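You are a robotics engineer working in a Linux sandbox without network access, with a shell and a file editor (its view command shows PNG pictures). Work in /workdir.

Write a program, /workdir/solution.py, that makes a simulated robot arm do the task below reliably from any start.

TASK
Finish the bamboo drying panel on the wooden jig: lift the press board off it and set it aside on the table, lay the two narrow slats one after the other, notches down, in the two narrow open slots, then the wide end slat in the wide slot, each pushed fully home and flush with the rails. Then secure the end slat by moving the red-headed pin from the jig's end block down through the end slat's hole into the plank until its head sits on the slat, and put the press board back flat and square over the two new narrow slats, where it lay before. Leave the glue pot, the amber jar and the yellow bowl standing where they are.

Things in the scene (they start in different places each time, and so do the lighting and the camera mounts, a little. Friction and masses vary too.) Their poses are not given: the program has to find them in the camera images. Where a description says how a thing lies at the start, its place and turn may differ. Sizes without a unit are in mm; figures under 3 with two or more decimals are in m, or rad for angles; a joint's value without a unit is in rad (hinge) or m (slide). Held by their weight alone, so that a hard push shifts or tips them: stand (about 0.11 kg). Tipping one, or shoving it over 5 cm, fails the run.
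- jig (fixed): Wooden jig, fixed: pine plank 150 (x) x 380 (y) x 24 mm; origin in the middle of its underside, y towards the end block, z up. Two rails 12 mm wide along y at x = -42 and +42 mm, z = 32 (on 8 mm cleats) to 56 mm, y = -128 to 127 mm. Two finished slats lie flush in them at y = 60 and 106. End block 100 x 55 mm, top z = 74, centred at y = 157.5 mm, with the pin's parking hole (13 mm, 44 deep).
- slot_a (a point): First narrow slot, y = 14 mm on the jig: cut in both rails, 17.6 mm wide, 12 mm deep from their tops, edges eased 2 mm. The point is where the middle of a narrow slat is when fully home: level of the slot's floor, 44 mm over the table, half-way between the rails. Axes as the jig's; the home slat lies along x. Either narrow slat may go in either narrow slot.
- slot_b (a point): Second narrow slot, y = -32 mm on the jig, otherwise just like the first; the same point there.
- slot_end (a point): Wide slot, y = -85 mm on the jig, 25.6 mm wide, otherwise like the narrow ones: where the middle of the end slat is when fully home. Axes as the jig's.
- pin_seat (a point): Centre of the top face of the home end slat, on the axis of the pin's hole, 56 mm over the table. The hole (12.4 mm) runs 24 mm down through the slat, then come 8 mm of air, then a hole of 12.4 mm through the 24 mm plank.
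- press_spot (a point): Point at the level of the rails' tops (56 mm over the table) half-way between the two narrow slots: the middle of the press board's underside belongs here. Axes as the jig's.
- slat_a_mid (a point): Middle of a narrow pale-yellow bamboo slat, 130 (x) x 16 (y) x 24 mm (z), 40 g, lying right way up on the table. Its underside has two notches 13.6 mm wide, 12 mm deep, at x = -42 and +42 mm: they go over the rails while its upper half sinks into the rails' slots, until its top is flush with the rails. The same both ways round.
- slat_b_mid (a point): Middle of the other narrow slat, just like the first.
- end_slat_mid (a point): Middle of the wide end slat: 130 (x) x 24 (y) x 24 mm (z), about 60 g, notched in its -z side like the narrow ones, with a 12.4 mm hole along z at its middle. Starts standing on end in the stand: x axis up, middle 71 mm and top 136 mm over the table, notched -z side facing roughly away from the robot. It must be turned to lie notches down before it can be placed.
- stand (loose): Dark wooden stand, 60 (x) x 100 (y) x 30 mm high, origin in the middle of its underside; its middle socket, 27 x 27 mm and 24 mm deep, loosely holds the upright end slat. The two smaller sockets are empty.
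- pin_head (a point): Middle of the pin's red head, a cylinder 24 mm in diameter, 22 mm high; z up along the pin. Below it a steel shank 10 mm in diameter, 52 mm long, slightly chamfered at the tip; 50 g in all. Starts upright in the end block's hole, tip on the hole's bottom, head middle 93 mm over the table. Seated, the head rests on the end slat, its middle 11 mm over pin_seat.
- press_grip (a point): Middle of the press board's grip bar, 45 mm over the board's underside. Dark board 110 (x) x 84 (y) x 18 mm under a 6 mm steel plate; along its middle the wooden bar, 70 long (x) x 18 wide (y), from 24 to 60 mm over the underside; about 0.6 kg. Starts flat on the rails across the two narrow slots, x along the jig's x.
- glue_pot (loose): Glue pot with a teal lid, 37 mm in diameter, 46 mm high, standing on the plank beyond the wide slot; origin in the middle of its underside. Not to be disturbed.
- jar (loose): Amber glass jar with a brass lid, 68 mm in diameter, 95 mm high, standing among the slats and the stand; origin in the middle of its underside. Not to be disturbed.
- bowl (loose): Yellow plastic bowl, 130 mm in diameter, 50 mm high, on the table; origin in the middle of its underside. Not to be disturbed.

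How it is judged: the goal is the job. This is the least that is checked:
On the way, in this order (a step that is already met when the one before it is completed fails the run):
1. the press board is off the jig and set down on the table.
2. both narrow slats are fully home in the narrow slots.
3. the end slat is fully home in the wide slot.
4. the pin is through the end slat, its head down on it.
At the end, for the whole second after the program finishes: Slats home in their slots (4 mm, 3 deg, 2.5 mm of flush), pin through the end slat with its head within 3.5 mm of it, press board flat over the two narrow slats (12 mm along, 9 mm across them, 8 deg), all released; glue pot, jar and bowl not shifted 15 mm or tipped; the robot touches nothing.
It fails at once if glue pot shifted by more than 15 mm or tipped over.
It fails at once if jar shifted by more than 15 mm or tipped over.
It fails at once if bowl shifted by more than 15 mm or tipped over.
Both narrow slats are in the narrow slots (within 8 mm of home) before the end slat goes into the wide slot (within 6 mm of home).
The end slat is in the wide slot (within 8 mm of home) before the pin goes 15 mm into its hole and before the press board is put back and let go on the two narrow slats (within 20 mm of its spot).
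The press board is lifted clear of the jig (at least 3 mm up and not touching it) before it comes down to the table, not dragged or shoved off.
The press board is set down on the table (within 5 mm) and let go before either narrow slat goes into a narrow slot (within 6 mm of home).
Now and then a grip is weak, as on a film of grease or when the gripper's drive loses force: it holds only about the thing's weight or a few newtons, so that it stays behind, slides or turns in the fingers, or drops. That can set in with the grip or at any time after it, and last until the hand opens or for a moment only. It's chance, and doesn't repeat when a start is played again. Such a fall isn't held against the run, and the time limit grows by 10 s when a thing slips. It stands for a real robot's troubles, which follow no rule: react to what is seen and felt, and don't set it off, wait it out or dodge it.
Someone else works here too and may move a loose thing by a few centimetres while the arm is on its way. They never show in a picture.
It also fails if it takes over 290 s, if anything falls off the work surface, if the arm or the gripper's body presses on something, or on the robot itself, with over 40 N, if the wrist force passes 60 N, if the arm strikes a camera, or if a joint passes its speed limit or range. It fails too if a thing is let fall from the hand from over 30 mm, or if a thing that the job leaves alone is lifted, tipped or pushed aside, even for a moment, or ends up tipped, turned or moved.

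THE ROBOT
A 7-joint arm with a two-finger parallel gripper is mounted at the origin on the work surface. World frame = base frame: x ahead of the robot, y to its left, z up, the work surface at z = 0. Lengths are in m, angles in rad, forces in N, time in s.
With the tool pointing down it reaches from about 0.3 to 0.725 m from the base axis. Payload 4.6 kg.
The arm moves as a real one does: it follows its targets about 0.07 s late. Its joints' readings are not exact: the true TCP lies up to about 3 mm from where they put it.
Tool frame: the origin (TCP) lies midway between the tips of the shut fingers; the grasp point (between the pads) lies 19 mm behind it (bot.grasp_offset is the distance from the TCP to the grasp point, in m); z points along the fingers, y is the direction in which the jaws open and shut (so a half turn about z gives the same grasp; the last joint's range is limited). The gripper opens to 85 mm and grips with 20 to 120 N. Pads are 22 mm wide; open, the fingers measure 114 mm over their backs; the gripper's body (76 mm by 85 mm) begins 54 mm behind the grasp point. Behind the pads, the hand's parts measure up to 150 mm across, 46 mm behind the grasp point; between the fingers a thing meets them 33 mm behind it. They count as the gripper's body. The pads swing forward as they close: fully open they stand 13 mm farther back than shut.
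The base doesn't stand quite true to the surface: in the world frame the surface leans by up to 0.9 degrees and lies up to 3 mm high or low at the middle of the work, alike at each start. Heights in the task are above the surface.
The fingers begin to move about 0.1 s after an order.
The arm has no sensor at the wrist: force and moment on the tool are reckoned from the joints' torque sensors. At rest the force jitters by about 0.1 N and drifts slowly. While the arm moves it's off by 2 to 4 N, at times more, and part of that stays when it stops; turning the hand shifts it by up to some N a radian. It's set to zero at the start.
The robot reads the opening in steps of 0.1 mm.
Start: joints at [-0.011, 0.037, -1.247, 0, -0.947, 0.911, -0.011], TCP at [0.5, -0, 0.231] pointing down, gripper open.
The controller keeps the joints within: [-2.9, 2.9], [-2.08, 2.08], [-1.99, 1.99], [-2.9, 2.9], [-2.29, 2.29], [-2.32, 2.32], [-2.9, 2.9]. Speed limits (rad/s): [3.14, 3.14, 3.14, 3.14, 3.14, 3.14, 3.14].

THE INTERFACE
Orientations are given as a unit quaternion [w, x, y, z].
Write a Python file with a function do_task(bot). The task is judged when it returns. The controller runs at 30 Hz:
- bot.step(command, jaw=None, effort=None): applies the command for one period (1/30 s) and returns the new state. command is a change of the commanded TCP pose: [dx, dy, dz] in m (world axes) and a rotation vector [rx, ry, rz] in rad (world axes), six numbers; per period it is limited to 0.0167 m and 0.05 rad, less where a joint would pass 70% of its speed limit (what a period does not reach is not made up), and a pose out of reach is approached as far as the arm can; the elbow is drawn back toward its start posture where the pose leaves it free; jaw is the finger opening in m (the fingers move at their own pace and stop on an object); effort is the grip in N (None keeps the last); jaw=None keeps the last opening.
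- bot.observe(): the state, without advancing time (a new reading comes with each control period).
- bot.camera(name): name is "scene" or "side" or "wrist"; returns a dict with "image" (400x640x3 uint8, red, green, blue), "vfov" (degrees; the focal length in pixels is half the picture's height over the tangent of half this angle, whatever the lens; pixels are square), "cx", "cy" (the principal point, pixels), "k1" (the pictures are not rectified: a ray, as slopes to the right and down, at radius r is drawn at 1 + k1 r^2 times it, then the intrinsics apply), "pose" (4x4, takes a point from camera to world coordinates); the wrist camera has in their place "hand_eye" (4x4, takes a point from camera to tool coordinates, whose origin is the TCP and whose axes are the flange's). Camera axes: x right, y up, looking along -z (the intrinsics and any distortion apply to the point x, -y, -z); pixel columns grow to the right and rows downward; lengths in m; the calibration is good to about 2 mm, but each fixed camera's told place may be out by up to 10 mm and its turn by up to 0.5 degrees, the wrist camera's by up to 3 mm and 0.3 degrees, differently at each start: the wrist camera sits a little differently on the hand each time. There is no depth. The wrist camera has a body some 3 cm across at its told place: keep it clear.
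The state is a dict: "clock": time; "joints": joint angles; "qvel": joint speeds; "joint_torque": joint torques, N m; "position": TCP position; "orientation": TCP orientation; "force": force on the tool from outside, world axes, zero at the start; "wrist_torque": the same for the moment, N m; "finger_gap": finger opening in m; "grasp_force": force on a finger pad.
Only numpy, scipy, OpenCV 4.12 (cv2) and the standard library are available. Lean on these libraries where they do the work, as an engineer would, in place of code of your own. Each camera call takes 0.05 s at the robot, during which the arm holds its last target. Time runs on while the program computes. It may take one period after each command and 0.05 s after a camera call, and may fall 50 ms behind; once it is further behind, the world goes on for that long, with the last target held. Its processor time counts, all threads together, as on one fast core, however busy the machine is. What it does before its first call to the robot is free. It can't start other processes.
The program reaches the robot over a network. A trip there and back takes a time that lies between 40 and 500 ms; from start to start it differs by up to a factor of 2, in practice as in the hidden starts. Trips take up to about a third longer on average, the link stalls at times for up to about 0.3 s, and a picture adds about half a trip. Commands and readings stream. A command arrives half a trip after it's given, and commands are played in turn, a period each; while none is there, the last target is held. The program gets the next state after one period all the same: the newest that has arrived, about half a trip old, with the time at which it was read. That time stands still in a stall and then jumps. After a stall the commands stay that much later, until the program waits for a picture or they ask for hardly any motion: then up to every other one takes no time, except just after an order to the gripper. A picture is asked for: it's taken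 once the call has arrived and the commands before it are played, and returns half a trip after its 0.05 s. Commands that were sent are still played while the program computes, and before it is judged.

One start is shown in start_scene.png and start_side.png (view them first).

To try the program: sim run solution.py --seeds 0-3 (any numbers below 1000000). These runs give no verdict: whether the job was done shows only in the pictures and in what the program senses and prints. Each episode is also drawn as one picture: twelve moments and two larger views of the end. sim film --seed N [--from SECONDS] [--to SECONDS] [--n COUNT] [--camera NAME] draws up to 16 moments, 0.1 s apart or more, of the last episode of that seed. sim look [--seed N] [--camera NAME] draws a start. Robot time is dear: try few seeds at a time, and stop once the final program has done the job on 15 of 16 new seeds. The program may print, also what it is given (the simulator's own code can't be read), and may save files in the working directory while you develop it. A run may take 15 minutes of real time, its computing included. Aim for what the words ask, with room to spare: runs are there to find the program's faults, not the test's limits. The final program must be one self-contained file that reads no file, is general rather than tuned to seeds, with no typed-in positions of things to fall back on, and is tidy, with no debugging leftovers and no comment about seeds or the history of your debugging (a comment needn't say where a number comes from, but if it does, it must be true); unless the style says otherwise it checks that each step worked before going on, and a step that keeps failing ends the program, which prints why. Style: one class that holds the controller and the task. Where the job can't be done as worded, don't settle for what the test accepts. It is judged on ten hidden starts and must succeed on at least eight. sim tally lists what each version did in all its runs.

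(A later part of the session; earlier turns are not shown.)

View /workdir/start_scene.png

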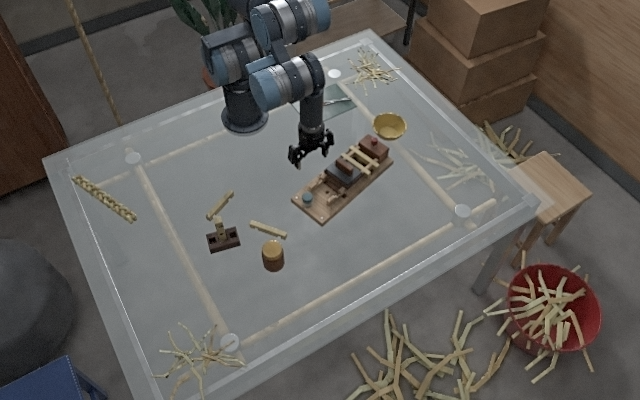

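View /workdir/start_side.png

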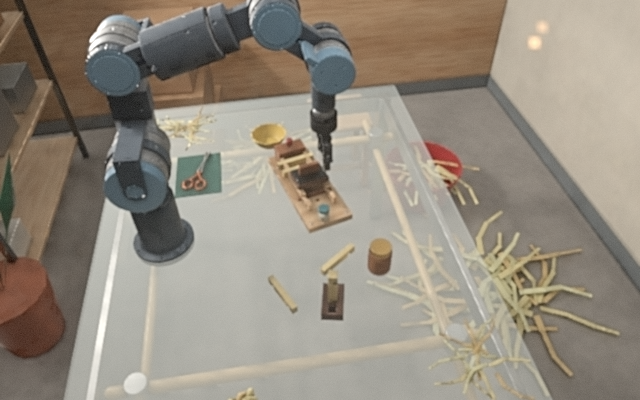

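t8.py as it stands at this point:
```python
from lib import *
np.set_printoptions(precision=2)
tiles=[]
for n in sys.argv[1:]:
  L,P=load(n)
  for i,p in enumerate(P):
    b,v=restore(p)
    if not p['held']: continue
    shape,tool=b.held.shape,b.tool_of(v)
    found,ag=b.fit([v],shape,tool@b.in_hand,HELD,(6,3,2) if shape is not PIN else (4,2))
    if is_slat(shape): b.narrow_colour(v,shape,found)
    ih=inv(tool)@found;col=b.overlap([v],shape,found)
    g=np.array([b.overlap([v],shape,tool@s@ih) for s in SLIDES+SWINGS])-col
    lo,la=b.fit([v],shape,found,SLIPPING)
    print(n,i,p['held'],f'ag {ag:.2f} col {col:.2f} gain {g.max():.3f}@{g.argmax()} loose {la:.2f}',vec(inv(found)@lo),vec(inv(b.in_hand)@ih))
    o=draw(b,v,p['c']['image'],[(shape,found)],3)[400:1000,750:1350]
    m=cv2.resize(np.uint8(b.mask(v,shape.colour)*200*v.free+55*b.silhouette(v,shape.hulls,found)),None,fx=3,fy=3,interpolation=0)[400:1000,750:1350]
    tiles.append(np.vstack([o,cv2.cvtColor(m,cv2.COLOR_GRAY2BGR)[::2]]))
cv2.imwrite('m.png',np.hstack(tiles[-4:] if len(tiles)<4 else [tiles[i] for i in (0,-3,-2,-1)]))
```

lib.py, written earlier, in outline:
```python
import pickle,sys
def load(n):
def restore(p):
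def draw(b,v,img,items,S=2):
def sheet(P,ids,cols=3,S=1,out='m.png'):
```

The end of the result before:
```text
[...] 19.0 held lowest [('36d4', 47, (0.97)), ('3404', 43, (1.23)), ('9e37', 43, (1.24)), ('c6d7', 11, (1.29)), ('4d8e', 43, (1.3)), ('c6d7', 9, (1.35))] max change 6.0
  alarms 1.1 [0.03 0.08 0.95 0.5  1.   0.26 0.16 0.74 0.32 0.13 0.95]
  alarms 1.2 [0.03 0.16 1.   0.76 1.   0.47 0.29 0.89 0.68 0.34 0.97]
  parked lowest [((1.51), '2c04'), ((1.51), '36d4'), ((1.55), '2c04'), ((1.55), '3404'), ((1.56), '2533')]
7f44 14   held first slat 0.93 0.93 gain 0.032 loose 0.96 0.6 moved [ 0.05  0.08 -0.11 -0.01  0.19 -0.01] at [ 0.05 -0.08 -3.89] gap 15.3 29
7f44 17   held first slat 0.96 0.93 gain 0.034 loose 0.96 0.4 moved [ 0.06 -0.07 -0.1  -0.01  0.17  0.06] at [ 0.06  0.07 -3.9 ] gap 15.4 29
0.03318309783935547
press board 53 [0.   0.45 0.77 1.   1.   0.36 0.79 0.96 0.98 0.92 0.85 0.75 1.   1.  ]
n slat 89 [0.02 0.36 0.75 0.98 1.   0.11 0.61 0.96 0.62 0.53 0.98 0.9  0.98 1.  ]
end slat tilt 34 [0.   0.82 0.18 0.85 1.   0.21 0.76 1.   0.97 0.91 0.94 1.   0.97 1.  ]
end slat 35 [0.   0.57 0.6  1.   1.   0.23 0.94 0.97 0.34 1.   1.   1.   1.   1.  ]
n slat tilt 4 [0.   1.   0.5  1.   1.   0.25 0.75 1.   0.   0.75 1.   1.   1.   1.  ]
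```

```bash
cd /workdir && cat o11.txt o16.txt o17.5.txt o19.txt | grep -v 'held pin' | sed 's/np.float64//g;s/np.float32//g'; python3 t8.py 7f44 | head -8; python3 - <<'E'
from lib import *
L,P=load('7f44');T=[]
for i in (14,17,20,21):
    p=P[i];b,v=restore(p);sh=b.held.shape;f=b.tool_of(v)@b.in_hand
    b.narrow_colour(v,sh,f)
    o=draw(b,v,p['c']['image'],[(sh,f)],3)[330:1000,850:1250]
    m=cv2.resize(np.uint8(b.mask(v,sh.colour)*200*v.free+55*b.silhouette(v,sh.hulls,f)),None,fx=3,fy=3,interpolation=0)[330:1000,850:1250]
    T.append(np.vstack([o,cv2.cvtColor(m,8)]))
cv2.imwrite('m.png',np.hstack(T))
E
```

View /workdir/m.png

```text
11.0 held lowest [('c6d7', 11, (0.86)), ('c6d7', 9, (0.95)), ('c6d7', 10, (0.97)), ('3404', 43, (1.07)), ('4d8e', 43, (1.08)), ('9e37', 43, (1.1))] max change 6.0
  alarms 1.1 [0.13 0.08 0.97 0.39 1.   0.26 0.37 0.39 0.74 0.37 1.  ]
  alarms 1.2 [0.18 0.24 1.   0.68 1.   0.71 0.58 0.74 0.76 0.74 1.  ]
  parked lowest [((1.09), 'c6d7'), ((1.49), 'c6d7'), ((1.53), '7f44'), ((1.54), '3404'), ((1.55), '4d8e')]
16.0 held lowest [('36d4', 47, (1.16)), ('c6d7', 11, (1.17)), ('3404', 43, (1.17)), ('9e37', 43, (1.2)), ('4d8e', 43, (1.21)), ('c6d7', 9, (1.24))] max change 6.0
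  alarms 1.1 [0.   0.05 0.95 0.42 1.   0.13 0.18 0.58 0.5  0.13 0.97]
  alarms 1.2 [0.11 0.08 1.   0.76 1.   0.45 0.45 0.74 0.76 0.58 0.97]
  parked lowest [((1.48), 'c6d7'), ((1.59), '36d4'), ((1.59), '4d8e'), ((1.61), '3404'), ((1.62), '2c04')]
17.5 held lowest [('36d4', 47, (1.11)), ('3404', 43, (1.19)), ('9e37', 43, (1.22)), ('c6d7', 11, (1.25)), ('4d8e', 43, (1.28)), ('c6d7', 9, (1.32))] max change 6.0
  alarms 1.1 [0.   0.05 0.95 0.45 1.   0.11 0.16 0.68 0.37 0.16 0.95]
  alarms 1.2 [0.05 0.11 1.   0.74 1.   0.42 0.37 0.87 0.71 0.45 0.97]
  parked lowest [((1.56), 'c6d7'), ((1.57), '36d4'), ((1.59), '3404'), ((1.61), '2c04'), ((1.61), '4d8e')]
19.0 held lowest [('36d4', 47, (0.97)), ('3404', 43, (1.23)), ('9e37', 43, (1.24)), ('c6d7', 11, (1.29)), ('4d8e', 43, (1.3)), ('c6d7', 9, (1.35))] max change 6.0
  alarms 1.1 [0.03 0.08 0.95 0.5  1.   0.26 0.16 0.74 0.32 0.13 0.95]
  alarms 1.2 [0.03 0.16 1.   0.76 1.   0.47 0.29 0.89 0.68 0.34 0.97]
  parked lowest [((1.51), '2c04'), ((1.51), '36d4'), ((1.55), '2c04'), ((1.55), '3404'), ((1.56), '2533')]
7f44 9 press board ag 0.69 col 0.93 gain -0.054@11 loose 0.69 [ 0.05  0.03 -0.   -0.02 -0.08 -0.05] [-0.03  0.62  0.03 -0.02 -0.21 -0.06]
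7f44 10 press board ag 0.80 col 0.94 gain -0.048@11 loose 0.81 [ 0.08 -0.04 -0.23 -0.04 -0.2   0.05] [ 0.14 -0.16 -0.1  -0.06 -0.13  0.16]
7f44 14 first slat ag 0.93 col 0.93 gain 0.032@6 loose 0.96 [-0.04 -0.35 -2.9  -0.02  0.21  0.06] [ 0.05  0.08 -0.11 -0.01  0.19 -0.01]
7f44 17 first slat ag 0.96 col 0.93 gain 0.034@6 loose 0.96 [ 0.04 -0.24 -2.08 -0.02 -0.14  0.07] [ 0.06 -0.07 -0.1  -0.01  0.17  0.06]
7f44 20 first slat ag 0.96 col 0.94 gain 0.027@6 loose 0.95 [ 0.09 -0.16 -1.27 -0.02 -0.41  0.09] [ 0.12 -0.18 -0.06 -0.02  0.1   0.08]
7f44 21 first slat ag 0.59 col 0.95 gain -0.076@3 loose 1.00 [-0.1   0.58  4.42 -0.02 -0.31  0.05] [-0.12  0.3   0.04  0.01 -0.1  -0.13]
7f44 22 first slat ag 0.61 col 0.94 gain -0.074@3 loose 0.98 [-0.13  0.61  4.67 -0.02  0.15  0.02] [ 0.04 -0.08  0.05  0.01 -0.07  0.08]
7f44 27 second slat ag 1.00 col 0.92 gain -0.032@6 loose 1.00 [ 0.13  0.05  0.44 -0.02 -0.6   0.01] [-0.09  0.59  0.04 -0.01 -0.08  0.12]
```

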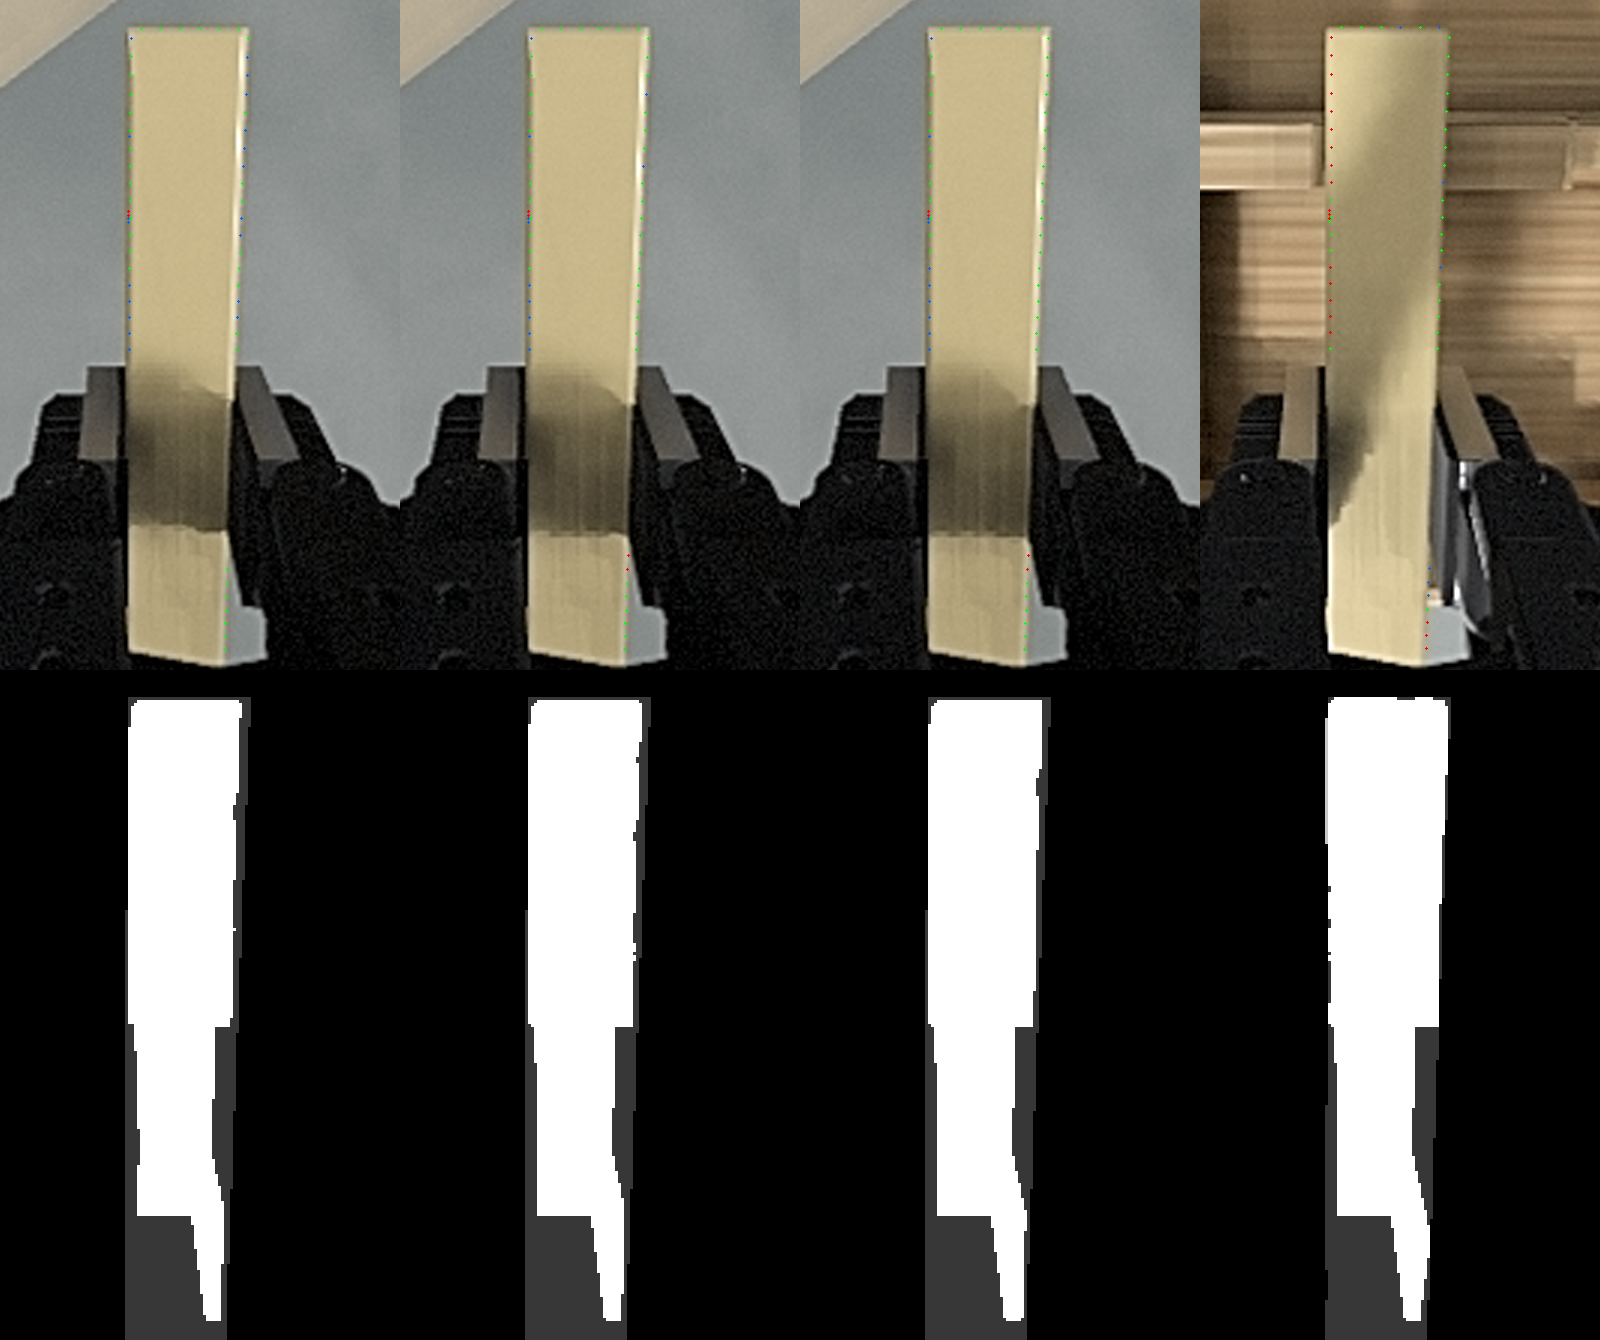

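```bash
cd /workdir && cat > t11.py <<'E'
from lib import *
def piv(a):return pose(z=-10)@pose(ry=a*DEG)@pose(z=10)
SL=[np.eye(4),pose(4),pose(-4),pose(10),pose(-10),pose(z=5),pose(z=9),pose(z=14),piv(8),piv(-8),piv(20),piv(-20),piv(60),piv(-60)]
def feat(b,p,H):
    v=b.make_view(p['c'],p['s']);shape,tool=b.held.shape,b.tool_of(v)
    found,ag=b.fit([v],shape,tool@H,HELD,(6,3,2))
    if is_slat(shape): b.narrow_colour(v,shape,found)
    ih=inv(tool)@found;col=b.overlap([v],shape,found)
    g=max(b.overlap([v],shape,tool@s@ih) for s in SLIDES+SWINGS)-col
    lo,la=b.fit([v],shape,found,SLIPPING)
    return [ag,col,g,la,np.abs(difference(found,lo)/SLIPPING)[[0,2,4]].max(),is_slat(shape) and abs((inv(ih)@b.hand_eye)[0,3])>85],ih
out=[]
for n in sys.argv[2:]:
  L,P=load(n)
  for i,p in enumerate(P):
    if not p["held"] or np.allclose(p["in_hand"],np.eye(4)) or p["held"]=="pin": continue
    b,v=restore(p);f,H=feat(b,p,b.in_hand)
    out.append((n,i,p['held'],[f]+[feat(b,p,inv(m)@H)[0] for m in SL[1:]]))
pickle.dump(out,open(f'feat{sys.argv[1]}.pkl','wb'))
E
python3 t11.py 0 83d9 7f44 e23d 60fa & python3 t11.py 1 043c 2c04 320f 0045 & python3 t11.py 2 c350 22b1 4d8e 36d4 & python3 t11.py 3 2fc4 3404 9e37 da2e; wait
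cat > t12.py <<'E'
import pickle,numpy as np
np.set_printoptions(precision=2,suppress=True,linewidth=200)
D=sum((pickle.load(open(f'feat{i}.pkl','rb')) for i in range(4)),[])
F=np.array([d[3] for d in D],float);ag,col,g,la,st,end=np.moveaxis(F,2,0)
kind=np.array([d[2].replace('first','n').replace('second','n') for d in D]);kind=np.where(end[:,0]>0,'tilt',kind)
ex=(g-0.3*np.maximum(.9-col,0))[:,0]
for k in np.argsort(-ex)[:12]:print(D[k][:3],F[k,0],round(ex[k],3))
print('stray');
for k in np.argsort(-st[:,0])[:6]:print(D[k][:3],F[k,0])
print('             ok  x4  -4  x10 -10 z5 z9 z14 p8 -8 p20 -20 p60 -60')
for base,hi,sl in((.03,0,1),(.045,0,1),(.06,0,1),(.03,.03,1),(.04,.03,1.2),(.09,0,1.4)):
    ok=((ag>.6)|(col>.5))&(((end>0)&(ag>.75))|(g<base+hi*(ag>.85)+.3*np.maximum(.9-col,0)))&((st<sl)|(la<ag+.05))
    print(base,hi,sl)
    for k in sorted(set(kind)):print(f'  {k:12}',(~ok[kind==k]).mean(0))
E
python3 t12.py
```

```text
('60fa', 11, 'end slat') [0.92 0.38 0.25 1.   0.12 1.  ] 0.091
('e23d', 11, 'end slat') [0.97 0.41 0.23 0.97 0.09 1.  ] 0.082
('83d9', 16, 'first slat') [1.   0.59 0.16 0.93 0.07 1.  ] 0.063
('043c', 11, 'end slat') [0.92 0.45 0.17 0.97 0.09 1.  ] 0.035
('7f44', 17, 'first slat') [0.96 0.93 0.03 0.96 0.42 0.  ] 0.034
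('7f44', 14, 'first slat') [0.93 0.93 0.03 0.96 0.58 0.  ] 0.032
('7f44', 20, 'first slat') [0.96 0.94 0.03 0.95 0.25 0.  ] 0.027
('320f', 29, 'end slat') [0.92 0.47 0.15 0.97 0.08 1.  ] 0.023
('3404', 23, 'second slat') [0.75 0.86 0.02 0.88 0.56 0.  ] 0.008
('c350', 44, 'end slat') [ 1.    0.95 -0.01  0.98  0.51  0.  ] -0.015
('c350', 43, 'end slat') [ 1.    0.87 -0.01  1.    0.14  0.  ] -0.022
('320f', 16, 'first slat') [ 0.95  0.9  -0.03  0.91  0.44  0.  ] -0.032
stray
('4d8e', 49, 'press board') [ 0.86  0.91 -0.05  0.82  1.2   0.  ]
('2fc4', 15, 'first slat') [ 0.89  0.95 -0.07  0.86  0.95  0.  ]
('7f44', 22, 'first slat') [ 0.61  0.94 -0.07  0.98  0.93  0.  ]
('320f', 47, 'press board') [ 0.72  0.9  -0.04  0.66  0.89  0.  ]
('7f44', 21, 'first slat') [ 0.59  0.95 -0.08  1.    0.88  0.  ]
('22b1', 21, 'second slat') [ 0.86  0.92 -0.07  0.99  0.8   0.  ]
             ok  x4  -4  x10 -10 z5 z9 z14 p8 -8 p20 -20 p60 -60
0.03 0 1
  end slat     [0.   0.56 0.59 1.   1.   0.21 0.92 0.97 0.41 0.97 1.   1.   1.   1.  ]
  n slat       [0.02 0.37 0.77 1.   1.   0.13 0.6  0.98 0.62 0.52 0.99 0.9  1.   1.  ]
  press board  [0.   0.45 0.77 1.   1.   0.36 0.79 0.96 0.98 0.92 0.85 0.75 1.   1.  ]
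  tilt         [0.   0.81 0.17 0.81 0.97 0.22 0.72 0.97 0.83 0.92 0.89 0.97 0.92 1.  ]
0.045 0 1
  end slat     [0.   0.54 0.54 1.   0.82 0.05 0.9  0.95 0.38 0.97 1.   1.   1.   1.  ]
  n slat       [0.   0.31 0.67 1.   0.97 0.13 0.59 0.93 0.61 0.49 0.98 0.9  1.   1.  ]
  press board  [0.   0.28 0.72 1.   0.92 0.3  0.77 0.96 0.96 0.92 0.85 0.7  1.   1.  ]
  tilt         [0.   0.75 0.17 0.81 0.92 0.22 0.69 0.94 0.83 0.92 0.89 0.97 0.92 1.  ]
0.06 0 1
  end slat     [0.   0.54 0.1  1.   0.72 0.05 0.9  0.85 0.36 0.95 1.   1.   1.   1.  ]
  n slat       [0.   0.22 0.24 0.98 0.87 0.13 0.59 0.92 0.61 0.48 0.98 0.89 1.   1.  ]
  press board  [0.   0.19 0.47 1.   0.75 0.25 0.74 0.94 0.92 0.92 0.75 0.58 1.   1.  ]
  tilt         [0.   0.75 0.14 0.75 0.92 0.22 0.69 0.92 0.83 0.92 0.83 0.97 0.92 1.  ]
0.03 0.03 1
  end slat     [0.   0.54 0.41 1.   0.77 0.21 0.92 0.97 0.41 0.97 1.   1.   1.   1.  ]
  n slat       [0.   0.36 0.56 0.98 0.98 0.13 0.6  0.98 0.62 0.52 0.99 0.9  1.   1.  ]
  press board  [0.   0.45 0.77 1.   1.   0.36 0.79 0.96 0.98 0.92 0.85 0.75 1.   1.  ]
  tilt         [0.   0.81 0.17 0.81 0.97 0.22 0.72 0.97 0.83 0.92 0.89 0.97 0.92 1.  ]
0.04 0.03 1.2
  end slat     [0.   0.54 0.36 1.   0.74 0.05 0.87 0.95 0.13 0.95 1.   1.   1.   1.  ]
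  n slat       [0.   0.31 0.52 0.97 0.93 0.07 0.44 0.91 0.34 0.41 0.98 0.9  1.   1.  ]
  press board  [0.   0.32 0.72 1.   0.96 0.11 0.77 0.96 0.96 0.92 0.83 0.72 1.   1.  ]
  tilt         [0.   0.78 0.17 0.81 0.94 0.11 0.67 0.92 0.83 0.92 0.86 0.97 0.92 1.  ]
0.09 0 1.4
  end slat     [0.   0.54 0.   1.   0.64 0.   0.62 0.85 0.05 0.87 1.   0.95 1.   1.  ]
  n slat       [0.   0.06 0.   0.61 0.51 0.05 0.31 0.87 0.15 0.26 0.91 0.83 1.   1.  ]
  press board  [0.   0.09 0.   1.   0.53 0.   0.62 0.7  0.75 0.91 0.58 0.51 0.98 1.  ]
  tilt         [0.   0.72 0.08 0.69 0.89 0.06 0.56 0.89 0.78 0.86 0.64 0.94 0.92 1.  ]
```

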